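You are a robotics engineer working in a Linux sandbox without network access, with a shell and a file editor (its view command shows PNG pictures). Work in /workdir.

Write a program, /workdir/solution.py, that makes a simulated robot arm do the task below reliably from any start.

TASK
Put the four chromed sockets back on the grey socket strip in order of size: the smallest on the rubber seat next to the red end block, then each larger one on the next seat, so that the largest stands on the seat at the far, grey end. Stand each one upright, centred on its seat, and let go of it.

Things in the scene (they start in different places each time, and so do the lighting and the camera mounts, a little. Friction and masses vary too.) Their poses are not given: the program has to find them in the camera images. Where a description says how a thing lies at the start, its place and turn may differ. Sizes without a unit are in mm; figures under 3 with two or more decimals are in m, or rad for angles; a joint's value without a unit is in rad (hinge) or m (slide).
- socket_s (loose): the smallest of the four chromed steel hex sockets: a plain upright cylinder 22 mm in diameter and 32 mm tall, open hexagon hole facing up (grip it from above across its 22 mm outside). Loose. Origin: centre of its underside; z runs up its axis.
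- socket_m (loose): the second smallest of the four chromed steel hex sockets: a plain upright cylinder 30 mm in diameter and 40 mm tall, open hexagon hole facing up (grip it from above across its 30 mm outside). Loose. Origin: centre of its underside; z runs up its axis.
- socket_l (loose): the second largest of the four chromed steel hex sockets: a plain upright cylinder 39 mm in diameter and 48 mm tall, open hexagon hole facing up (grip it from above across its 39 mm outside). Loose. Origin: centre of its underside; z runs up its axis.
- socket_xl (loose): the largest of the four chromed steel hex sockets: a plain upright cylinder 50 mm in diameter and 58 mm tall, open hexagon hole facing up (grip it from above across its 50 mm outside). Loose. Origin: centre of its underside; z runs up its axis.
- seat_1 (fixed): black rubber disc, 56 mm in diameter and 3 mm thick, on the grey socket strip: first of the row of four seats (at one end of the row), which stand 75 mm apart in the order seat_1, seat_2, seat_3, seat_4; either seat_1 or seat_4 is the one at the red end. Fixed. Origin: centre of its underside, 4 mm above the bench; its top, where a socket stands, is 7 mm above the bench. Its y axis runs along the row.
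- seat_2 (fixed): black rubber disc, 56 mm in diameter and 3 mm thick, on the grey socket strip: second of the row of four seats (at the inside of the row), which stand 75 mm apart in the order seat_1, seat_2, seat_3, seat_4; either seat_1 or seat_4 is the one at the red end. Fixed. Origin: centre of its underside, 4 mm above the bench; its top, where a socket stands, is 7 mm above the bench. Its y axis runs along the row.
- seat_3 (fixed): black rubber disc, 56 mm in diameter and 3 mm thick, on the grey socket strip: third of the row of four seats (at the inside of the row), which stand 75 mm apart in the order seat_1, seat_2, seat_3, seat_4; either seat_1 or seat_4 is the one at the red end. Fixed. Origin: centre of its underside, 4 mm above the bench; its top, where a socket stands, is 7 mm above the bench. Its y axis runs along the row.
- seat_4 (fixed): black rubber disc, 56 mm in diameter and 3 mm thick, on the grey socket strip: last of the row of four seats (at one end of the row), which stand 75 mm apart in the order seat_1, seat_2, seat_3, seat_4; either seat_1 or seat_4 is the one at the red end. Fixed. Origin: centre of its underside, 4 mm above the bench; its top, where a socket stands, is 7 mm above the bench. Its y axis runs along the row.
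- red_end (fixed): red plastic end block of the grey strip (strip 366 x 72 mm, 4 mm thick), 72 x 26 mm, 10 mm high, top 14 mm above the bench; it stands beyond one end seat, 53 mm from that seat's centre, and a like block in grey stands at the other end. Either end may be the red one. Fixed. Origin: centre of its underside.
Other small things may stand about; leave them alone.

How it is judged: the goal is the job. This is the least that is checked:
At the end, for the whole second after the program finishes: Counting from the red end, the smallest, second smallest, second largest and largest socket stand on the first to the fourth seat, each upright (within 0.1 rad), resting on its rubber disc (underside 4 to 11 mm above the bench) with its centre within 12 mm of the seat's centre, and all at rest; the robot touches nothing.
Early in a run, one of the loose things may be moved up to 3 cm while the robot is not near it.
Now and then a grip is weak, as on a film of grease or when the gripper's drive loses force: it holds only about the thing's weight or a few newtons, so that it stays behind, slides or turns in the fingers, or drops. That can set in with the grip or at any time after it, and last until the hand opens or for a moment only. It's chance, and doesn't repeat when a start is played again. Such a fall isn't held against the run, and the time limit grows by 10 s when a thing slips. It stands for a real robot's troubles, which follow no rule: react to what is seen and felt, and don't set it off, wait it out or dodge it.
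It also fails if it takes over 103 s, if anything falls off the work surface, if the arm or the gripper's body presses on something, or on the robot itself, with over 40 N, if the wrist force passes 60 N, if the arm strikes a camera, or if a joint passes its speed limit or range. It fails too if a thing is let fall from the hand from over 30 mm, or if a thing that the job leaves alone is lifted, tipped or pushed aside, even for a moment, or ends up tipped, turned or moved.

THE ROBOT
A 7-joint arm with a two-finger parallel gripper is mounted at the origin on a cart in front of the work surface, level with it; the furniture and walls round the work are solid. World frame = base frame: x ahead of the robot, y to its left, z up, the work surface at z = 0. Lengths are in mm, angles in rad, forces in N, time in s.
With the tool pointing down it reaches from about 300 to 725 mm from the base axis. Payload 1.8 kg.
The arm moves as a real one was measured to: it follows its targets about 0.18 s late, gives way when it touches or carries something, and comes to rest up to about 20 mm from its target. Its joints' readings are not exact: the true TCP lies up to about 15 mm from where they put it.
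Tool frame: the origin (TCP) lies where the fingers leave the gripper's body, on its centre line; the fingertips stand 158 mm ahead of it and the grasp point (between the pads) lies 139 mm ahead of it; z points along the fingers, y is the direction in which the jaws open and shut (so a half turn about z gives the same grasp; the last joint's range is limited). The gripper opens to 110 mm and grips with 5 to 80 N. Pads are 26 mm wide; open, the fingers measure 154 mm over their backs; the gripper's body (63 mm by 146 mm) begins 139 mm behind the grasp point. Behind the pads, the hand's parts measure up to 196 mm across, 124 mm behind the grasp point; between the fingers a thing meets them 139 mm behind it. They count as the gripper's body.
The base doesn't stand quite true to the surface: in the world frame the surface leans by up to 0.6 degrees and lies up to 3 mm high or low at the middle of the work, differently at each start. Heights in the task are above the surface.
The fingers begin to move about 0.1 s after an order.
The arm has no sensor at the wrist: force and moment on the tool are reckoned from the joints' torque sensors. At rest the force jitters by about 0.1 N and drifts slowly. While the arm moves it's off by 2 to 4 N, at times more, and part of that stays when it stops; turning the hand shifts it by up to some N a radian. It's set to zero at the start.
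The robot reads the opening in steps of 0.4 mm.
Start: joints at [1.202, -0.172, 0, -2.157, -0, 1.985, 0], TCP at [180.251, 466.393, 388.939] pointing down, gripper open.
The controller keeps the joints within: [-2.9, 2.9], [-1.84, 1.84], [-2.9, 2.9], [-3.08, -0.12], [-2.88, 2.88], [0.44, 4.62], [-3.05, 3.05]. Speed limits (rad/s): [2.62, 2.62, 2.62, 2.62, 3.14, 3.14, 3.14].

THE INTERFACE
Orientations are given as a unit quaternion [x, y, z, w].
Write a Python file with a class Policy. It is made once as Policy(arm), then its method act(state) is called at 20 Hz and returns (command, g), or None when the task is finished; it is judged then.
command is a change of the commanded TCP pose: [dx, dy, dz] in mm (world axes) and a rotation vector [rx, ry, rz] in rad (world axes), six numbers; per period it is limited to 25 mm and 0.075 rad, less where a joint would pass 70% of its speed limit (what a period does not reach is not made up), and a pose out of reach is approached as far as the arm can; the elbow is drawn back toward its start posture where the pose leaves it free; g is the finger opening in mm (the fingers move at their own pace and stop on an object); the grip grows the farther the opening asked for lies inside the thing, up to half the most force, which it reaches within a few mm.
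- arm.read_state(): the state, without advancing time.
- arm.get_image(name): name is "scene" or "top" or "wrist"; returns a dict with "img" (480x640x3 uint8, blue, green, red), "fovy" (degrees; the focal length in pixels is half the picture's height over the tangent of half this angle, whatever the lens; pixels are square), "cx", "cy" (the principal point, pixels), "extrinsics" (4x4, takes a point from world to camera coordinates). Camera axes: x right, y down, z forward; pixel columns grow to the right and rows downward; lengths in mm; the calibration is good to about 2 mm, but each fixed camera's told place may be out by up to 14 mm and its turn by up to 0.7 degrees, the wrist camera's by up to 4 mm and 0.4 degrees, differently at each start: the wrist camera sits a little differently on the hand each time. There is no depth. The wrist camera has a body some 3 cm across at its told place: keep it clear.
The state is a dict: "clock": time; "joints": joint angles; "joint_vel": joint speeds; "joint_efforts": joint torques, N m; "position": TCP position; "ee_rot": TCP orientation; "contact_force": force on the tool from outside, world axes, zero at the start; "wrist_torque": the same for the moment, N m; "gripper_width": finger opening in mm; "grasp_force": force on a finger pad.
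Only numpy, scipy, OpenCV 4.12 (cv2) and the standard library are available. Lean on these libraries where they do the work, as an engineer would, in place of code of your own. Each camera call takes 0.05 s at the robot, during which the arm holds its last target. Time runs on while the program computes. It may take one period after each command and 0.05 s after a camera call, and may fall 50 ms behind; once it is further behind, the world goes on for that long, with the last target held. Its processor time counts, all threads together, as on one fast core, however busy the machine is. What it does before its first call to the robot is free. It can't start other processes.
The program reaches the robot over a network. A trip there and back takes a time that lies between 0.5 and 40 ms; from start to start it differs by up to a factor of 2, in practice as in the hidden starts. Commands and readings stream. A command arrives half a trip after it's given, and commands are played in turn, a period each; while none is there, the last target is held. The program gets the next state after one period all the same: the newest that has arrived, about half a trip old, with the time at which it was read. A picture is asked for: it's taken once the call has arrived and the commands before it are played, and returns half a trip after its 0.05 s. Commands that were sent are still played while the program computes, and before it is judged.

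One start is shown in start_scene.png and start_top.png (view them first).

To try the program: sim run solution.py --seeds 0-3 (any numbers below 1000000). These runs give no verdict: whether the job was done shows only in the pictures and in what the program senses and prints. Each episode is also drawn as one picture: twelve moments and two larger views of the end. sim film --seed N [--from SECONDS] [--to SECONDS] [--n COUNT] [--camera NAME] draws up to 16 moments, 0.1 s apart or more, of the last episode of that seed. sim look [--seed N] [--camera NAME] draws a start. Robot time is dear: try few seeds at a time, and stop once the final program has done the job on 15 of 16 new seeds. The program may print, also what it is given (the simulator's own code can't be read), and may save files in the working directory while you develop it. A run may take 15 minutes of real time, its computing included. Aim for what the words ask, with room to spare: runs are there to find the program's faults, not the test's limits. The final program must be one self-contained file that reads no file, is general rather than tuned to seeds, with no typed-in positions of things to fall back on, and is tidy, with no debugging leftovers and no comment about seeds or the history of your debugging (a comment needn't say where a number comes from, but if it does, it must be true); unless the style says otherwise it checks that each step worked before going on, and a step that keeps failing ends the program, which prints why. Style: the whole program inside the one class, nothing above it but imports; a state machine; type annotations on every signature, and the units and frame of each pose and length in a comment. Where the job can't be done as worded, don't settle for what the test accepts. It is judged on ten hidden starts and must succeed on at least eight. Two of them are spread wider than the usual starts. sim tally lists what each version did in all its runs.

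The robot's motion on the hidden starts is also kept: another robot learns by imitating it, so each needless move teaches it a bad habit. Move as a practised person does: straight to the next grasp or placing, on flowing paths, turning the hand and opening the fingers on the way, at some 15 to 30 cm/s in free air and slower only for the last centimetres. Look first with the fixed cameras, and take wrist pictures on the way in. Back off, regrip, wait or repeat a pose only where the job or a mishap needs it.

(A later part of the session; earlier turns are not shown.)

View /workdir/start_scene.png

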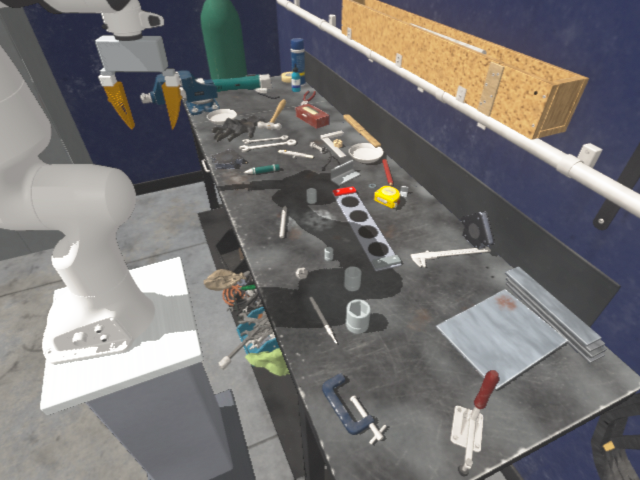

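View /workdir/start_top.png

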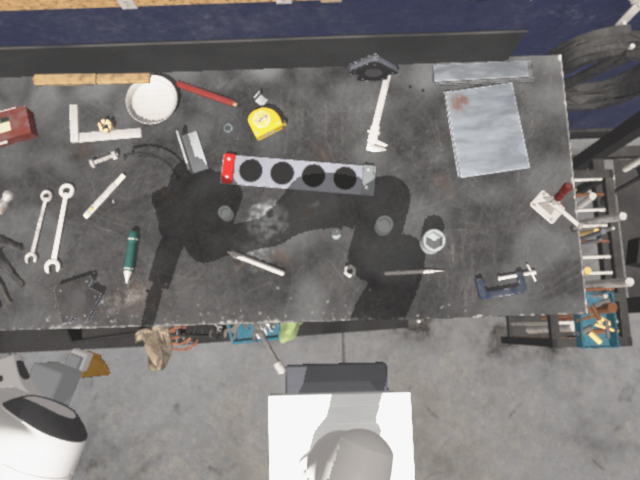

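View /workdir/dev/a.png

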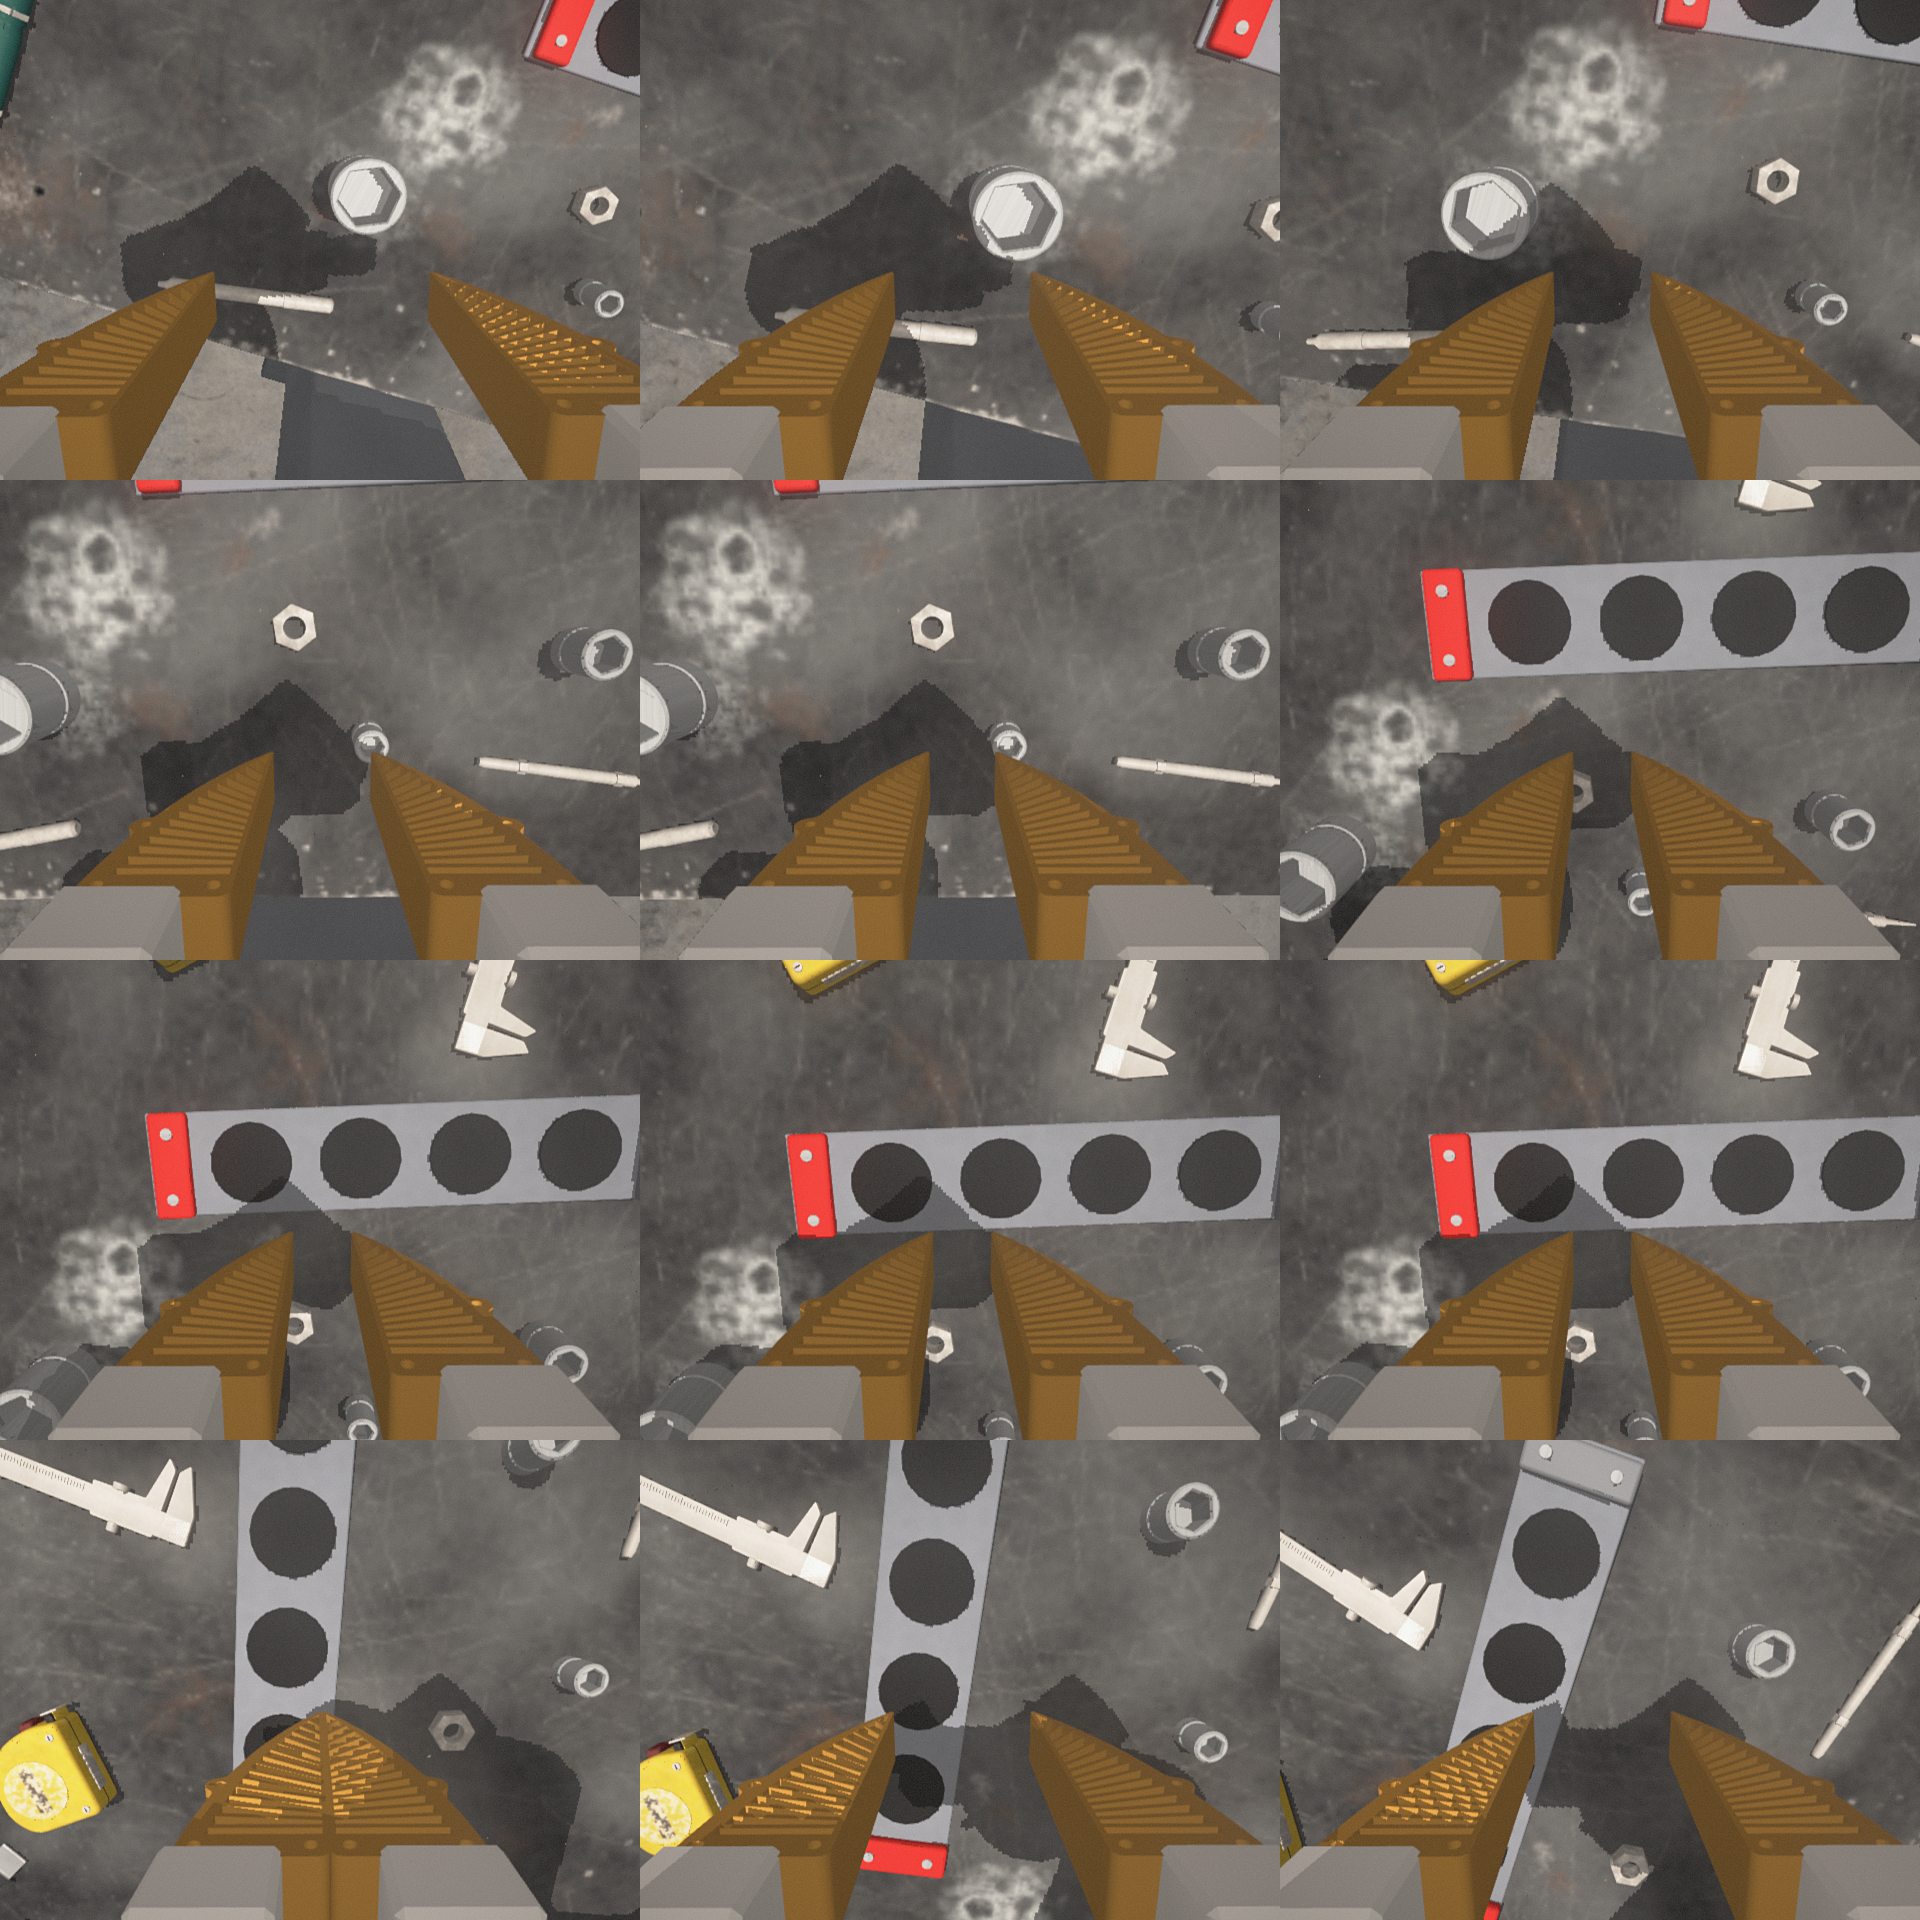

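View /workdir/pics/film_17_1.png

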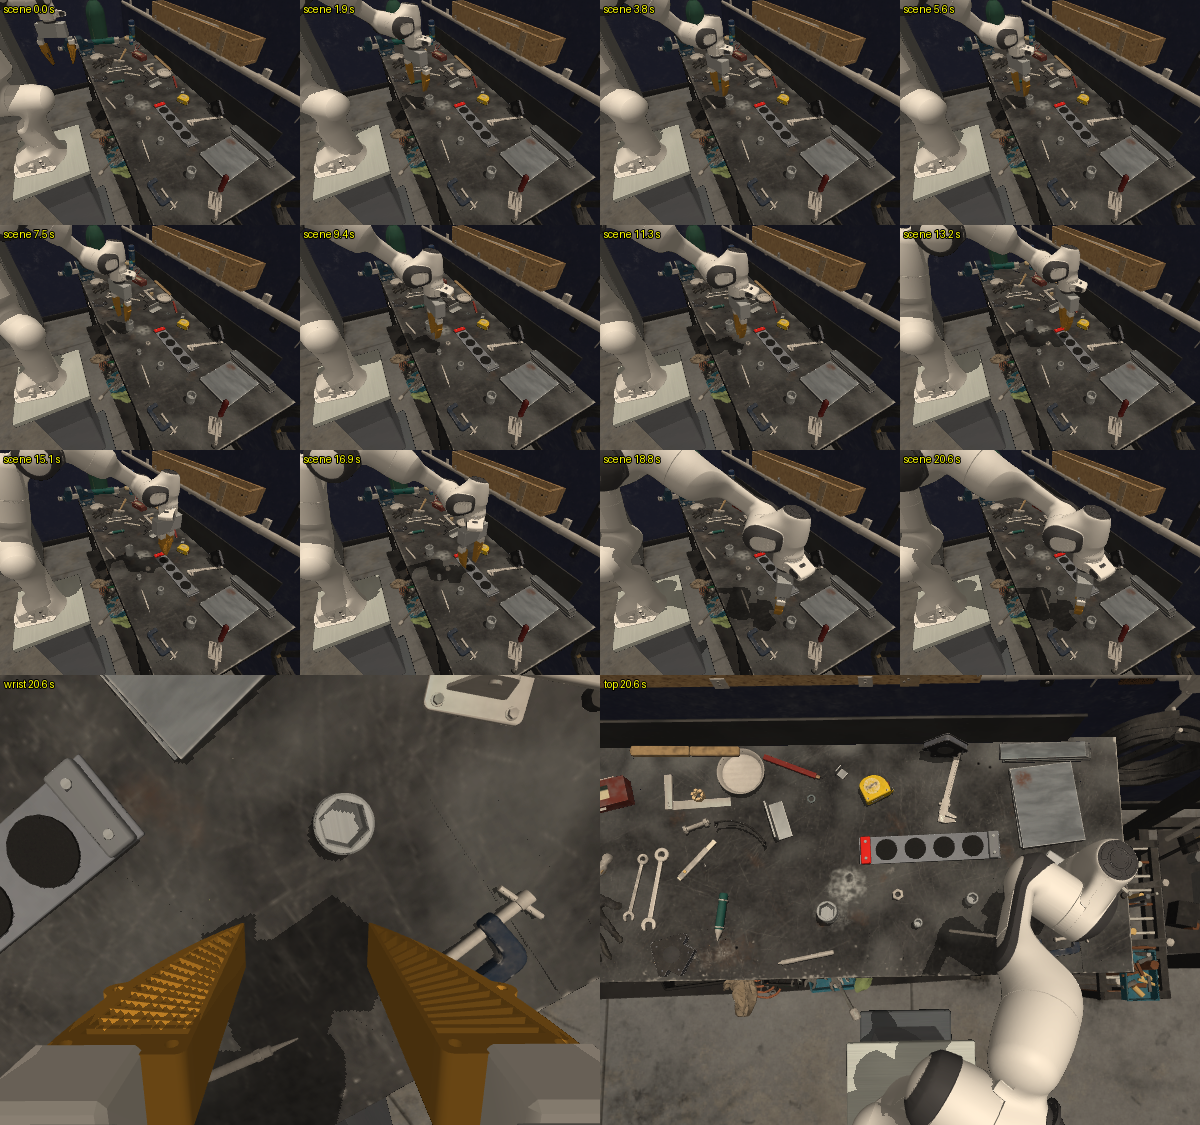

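```bash
cd /workdir; mkdir -p looks; time (for s in $(seq 100 159); do for c in top scene; do f=$(sim look --seed $s --camera $c | awk '{print $2}'); mv $f looks/${s}_$c.png; done; done); ls looks | wc -l
cat > dev/v4.py <<'E'
import pickle,numpy as np,cv2
from scipy.optimize import least_squares
from scipy.spatial.transform import Rotation as R
from scipy.ndimage import map_coordinates as mc
np.set_printoptions(precision=2,suppress=True,linewidth=200)
def tips(img):
    b,g,r=[img[...,i].astype('f4') for i in range(3)]
    m=((r-b)>0.5*r)&(g>0.5*r)&(g<0.8*r)&(r>40)
    n,lab,stt,c=cv2.connectedComponentsWithStats(m.astype('u1'))
    out=[]
    for k in sorted(np.argsort(-stt[1:,4])[:2]+1,key=lambda k:c[k,0]):
        ys,xs=np.nonzero(lab==k); top=ys.min()
        sel=(ys>top+8)&(ys<top+35)
        u=[ (xs[ys==y].max() if c[k,0]<320 else xs[ys==y].min()) for y in range(top+8,top+35)]
        out+= [np.mean(u),top]
    return np.array(out)
T=[]
for i in range(16):
    d=pickle.load(open(f'data/s_{i}.pkl','rb'));t=tips(d['wrist']['img']);T.append(t);print(i,t,t[2]-t[0])
print(np.mean(T,0),np.std(T,0))
c=d['wrist'];f=240/np.tan(np.radians(c['fovy'])/2)
X=np.array([[0.001,-0.973,-0.233,76.595],[1,0.002,0,-6.223],[0.001,-0.233,0.973,-64.684],[0,0,0,1]])
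for P in ([13,-55.2,158],[13,55.2,158],[-13,55.2,158],[8,55.2,158],[0,55.2,158]):
    q=np.linalg.inv(X)@np.r_[P,1];print(P,f*q[:2]/q[2]+[c['cx'],c['cy']])
log,pics,sc,tp=pickle.load(open('data/sysid.pkl','rb'))
cv2.imwrite('dev/a.png',np.vstack([cv2.resize(pics[19][1]['img'][130:370,120:640],None,fx=3,fy=3,interpolation=cv2.INTER_NEAREST),cv2.resize(pics[1][1]['img'][150:390,120:640],None,fx=3,fy=3,interpolation=cv2.INTER_NEAREST)]))
E
python3 dev/v4.py
```

View /workdir/dev/a.png

```text
120
0 [220.19 274.   436.81 273.  ] 216.62962962962965
1 [213.41 273.   430.11 272.  ] 216.70370370370367
2 [220.56 274.   436.   274.  ] 215.44444444444446
3 [217.7  270.   435.81 270.  ] 218.11111111111114
4 [219.48 267.   435.11 265.  ] 215.6296296296296
5 [220.67 262.   437.07 263.  ] 216.40740740740742
6 [219.44 271.   438.89 271.  ] 219.44444444444446
7 [216.33 271.   433.96 270.  ] 217.62962962962965
8 [216.15 271.   433.41 272.  ] 217.25925925925924
9 [198.89 276.   441.59 269.  ] 242.70370370370372
10 [214.59 272.   428.44 271.  ] 213.85185185185188
11 [223.26 274.   437.33 274.  ] 214.07407407407405
12 [216.19 268.   435.7  268.  ] 219.5185185185185
13 [222.3  269.   441.07 270.  ] 218.77777777777777
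14 [219.63 272.   438.15 272.  ] 218.51851851851853
15 [191.19 272.   441.37 270.  ] 250.1851851851852
[215.62 271.   436.3  270.25] [8.32 3.26 3.58 2.88]
[13, -55.2, 158] [218.9  265.35]
[13, 55.2, 158] [434.58 265.62]
[-13, 55.2, 158] [431.43 313.24]
[8, 55.2, 158] [433.96 274.97]
[0, 55.2, 158] [432.98 289.74]

real	3m34.511s
user	0m3.526s
sys	0m0.917s
```

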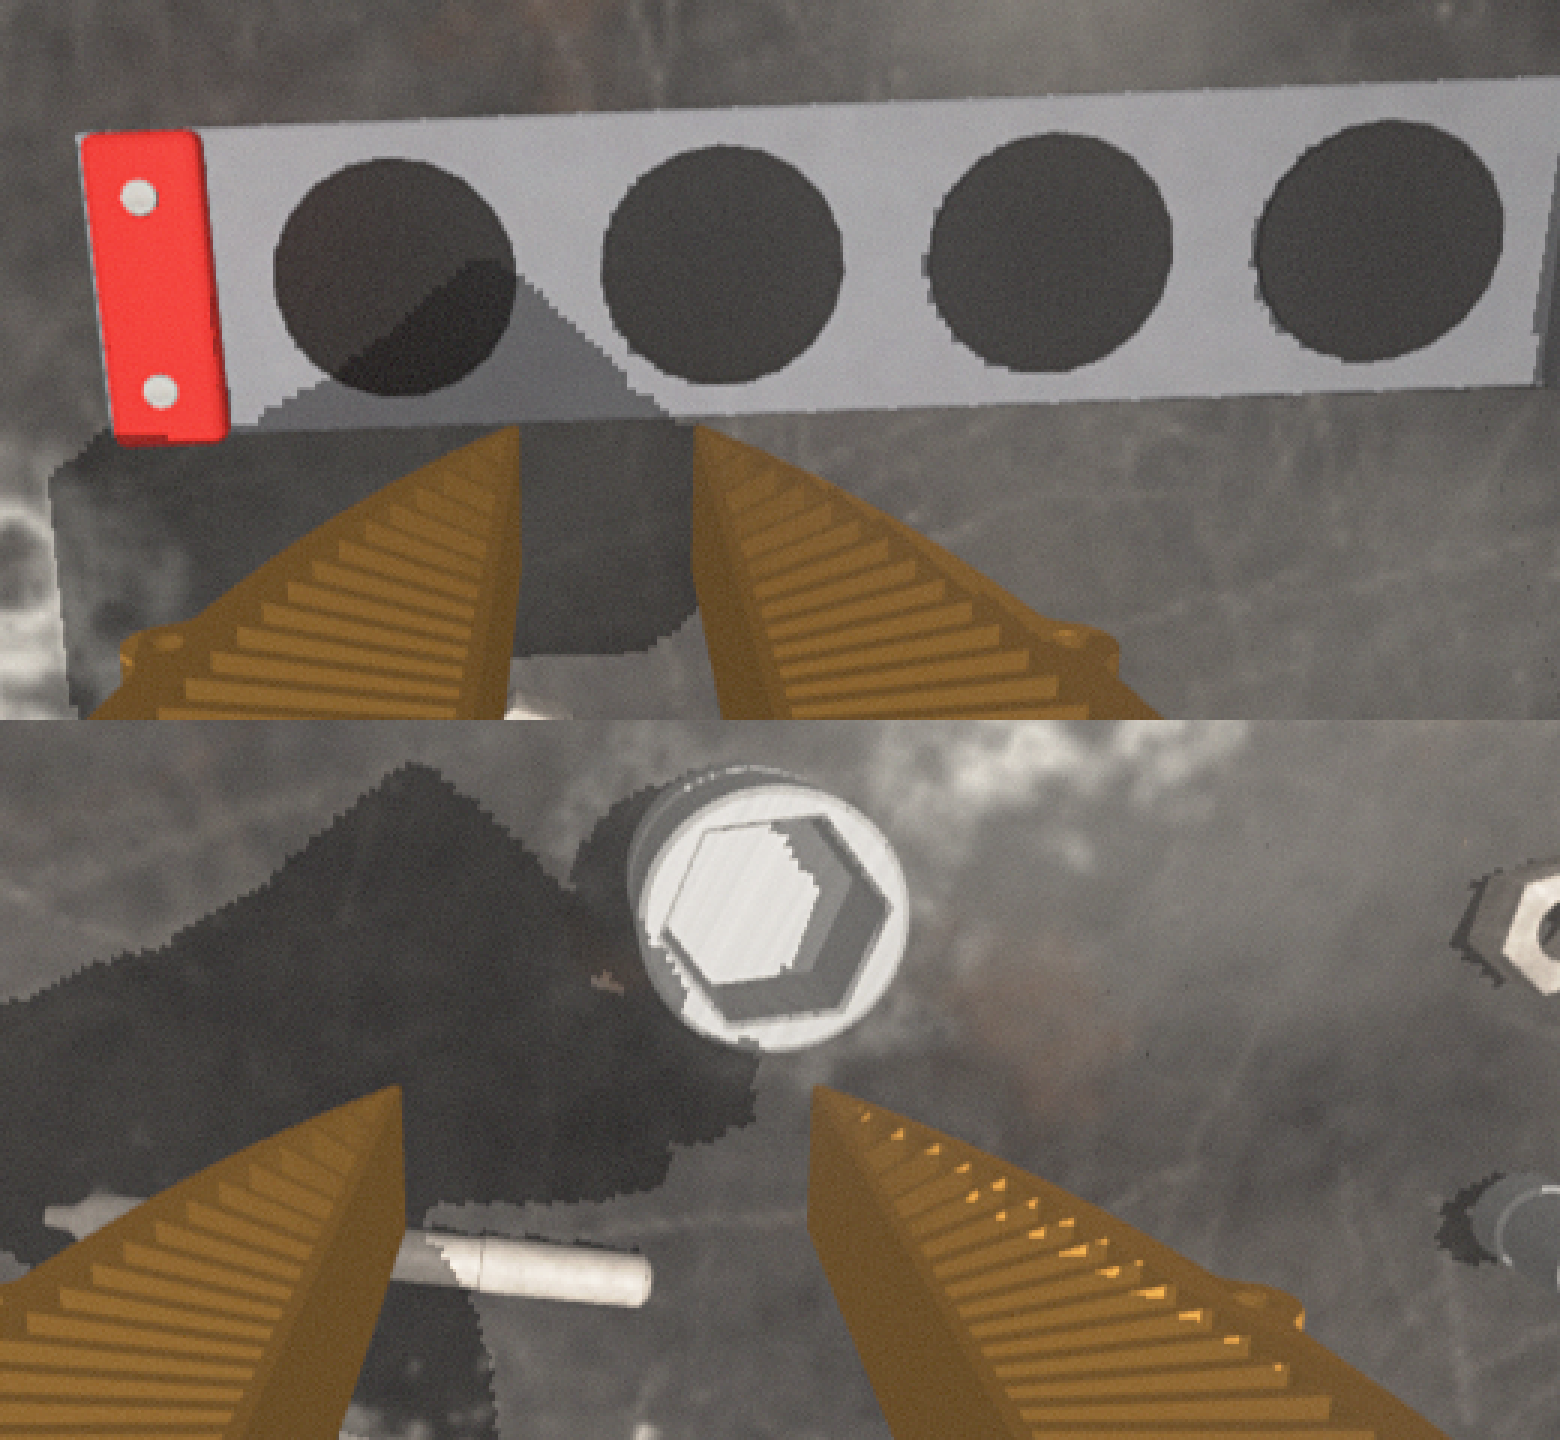

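```bash
cd /workdir; cat > dev/mkset.py <<'E'
# give the still pictures approximate extrinsics by registering them to a probed start
import pickle,numpy as np,cv2,glob
from scipy.spatial.transform import Rotation as R
refs=[pickle.load(open(f'data/s_{i}.pkl','rb')) for i in range(16)]
sift=cv2.SIFT_create(3000,contrastThreshold=0.015);rng=np.random.default_rng(0)
def K(c):
    f=240/np.tan(np.radians(c['fovy'])/2);return np.array([[f,0,c['cx']],[0,f,c['cy']],[0,0,1]])
def feats(c):
    k,d=sift.detectAndCompute(c['img'],None);p=np.array([x.pt for x in k]);C=np.linalg.inv(c['extrinsics'])
    r=np.c_[p,np.ones(len(p))]@np.linalg.inv(K(c)).T@C[:3,:3].T;P=C[:3,3]+r*((4-C[2,3])/r[:,2:])
    ok=(P[:,0]>320)&(P[:,0]<900)&(P[:,1]>-560)&(P[:,1]<760);return P[ok],d[ok]
F={n:[feats(r[n]) for r in refs] for n in('top','scene')}
for s in ['start']+list(range(100,160)):
    out={}
    for n in('top','scene'):
        img=cv2.imread(f'start_{n}.png' if s=='start' else f'looks/{s}_{n}.png');k,d=sift.detectAndCompute(img,None)
        j=rng.integers(16);P,D=F[n][j];c=refs[j][n]
        m=[a for a,b in cv2.BFMatcher().knnMatch(D,d,2) if a.distance<.8*b.distance]
        E=c['extrinsics']
        ok,rv,tv,inl=cv2.solvePnPRansac(np.array([P[a.queryIdx] for a in m]),np.array([k[a.trainIdx].pt for a in m]),K(c),None,cv2.Rodrigues(E[:3,:3])[0],E[:3,3].copy().reshape(3,1),True,500,2.0)
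        E=np.eye(4);E[:3,:3]=cv2.Rodrigues(rv)[0];E[:3,3]=tv.ravel()
        out[n]=dict(c,img=img,extrinsics=E);print(s,n,len(inl),np.linalg.inv(E)[:3,3].round(),end=' | ')
    print()
    pickle.dump(out,open(f'data/s_{99 if s=="start" else s}.pkl','wb'))
E
python3 dev/mkset.py | head -30
cat > dev/v5.py <<'E'
import pickle,numpy as np,cv2
def ortho(c,z,x0=250,x1=800,y0=-500,y1=500,s=1):
    f=240/np.tan(np.radians(c['fovy'])/2);E=c['extrinsics']
    ys,xs=np.meshgrid(np.arange(y1,y0,-s),np.arange(x1,x0,-s))
    P=np.stack([xs,ys,0*xs+z,0*xs+1],-1)@E.T
    return cv2.remap(c['img'],(f*P[...,0]/P[...,2]+c['cx']).astype('f4'),(f*P[...,1]/P[...,2]+c['cy']).astype('f4'),cv2.INTER_CUBIC)
ims=[ortho(pickle.load(open(f'data/s_{i}.pkl','rb'))['top'],0,300,780,s=2.5) for i in range(100,160)]
cv2.imwrite(f'dev/a.png',np.vstack([np.hstack(ims[5*j:5*j+5]) for j in range(12)]))
E
python3 dev/v5.py
```

View /workdir/dev/a.png

```text
start top 243 [ 302.   14. 1352.] | start scene 161 [ 212. -664.  717.] | 
100 top 167 [ 302.   33. 1357.] | 100 scene 337 [ 205. -661.  751.] | 
101 top 129 [ 402.   36. 1366.] | 101 scene 272 [ 196. -682.  745.] | 
102 top 232 [ 339.   34. 1350.] | 102 scene 281 [ 192. -678.  739.] | 
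103 top 199 [ 335.    8. 1368.] | 103 scene 316 [ 184. -650.  725.] | 
104 top 168 [ 313.  -17. 1325.] | 104 scene 207 [ 186. -646.  731.] | 
105 top 162 [ 324.   42. 1360.] | 105 scene 306 [ 198. -673.  727.] | 
106 top 101 [ 2.810e+02 -1.000e+00  1.329e+03] | 106 scene 170 [ 210. -663.  728.] | 
107 top 117 [ 341.   17. 1356.] | 107 scene 350 [ 202. -649.  726.] | 
108 top 247 [ 304.   19. 1342.] | 108 scene 196 [ 188. -642.  729.] | 
109 top 200 [ 316.   52. 1325.] | 109 scene 299 [ 204. -671.  714.] | 
110 top 125 [ 338.    9. 1351.] | 110 scene 218 [ 192. -678.  721.] | 
111 top 90 [ 349.   28. 1339.] | 111 scene 161 [ 199. -651.  717.] | 
112 top 172 [ 331.   34. 1361.] | 112 scene 283 [ 213. -662.  729.] | 
113 top 318 [ 311.   49. 1361.] | 113 scene 231 [ 174. -645.  724.] | 
114 top 242 [ 320.   34. 1355.] | 114 scene 312 [ 184. -670.  694.] | 
115 top 226 [ 337.   28. 1346.] | 115 scene 299 [ 172. -653.  727.] | 
116 top 153 [ 341.   15. 1342.] | 116 scene 322 [ 204. -653.  728.] | 
117 top 143 [ 338.   18. 1359.] | 117 scene 108 [ 186. -668.  755.] | 
118 top 177 [ 309.   17. 1364.] | 118 scene 268 [ 218. -671.  732.] | 
119 top 160 [ 327.   20. 1361.] | 119 scene 290 [ 179. -675.  752.] | 
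120 top 237 [ 338.   35. 1364.] | 120 scene 285 [ 214. -661.  738.] | 
121 top 233 [ 306.   40. 1374.] | 121 scene 240 [ 197. -667.  721.] | 
122 top 212 [ 318.   30. 1342.] | 122 scene 205 [ 205. -644.  717.] | 
123 top 101 [ 320.   39. 1344.] | 123 scene 223 [ 180. -651.  736.] | 
124 top 128 [ 315.   24. 1350.] | 124 scene 303 [ 205. -678.  731.] | 
125 top 139 [ 328.    3. 1353.] | 125 scene 269 [ 178. -685.  723.] | 
126 top 209 [ 315.   48. 1334.] | 126 scene 280 [ 173. -657.  691.] | 
127 top 149 [ 353.   24. 1353.] | 127 scene 273 [ 219. -659.  741.] | 
128 top 230 [ 327.   23. 1343.] | 128 scene 238 [ 182. -660.  723.] |
```

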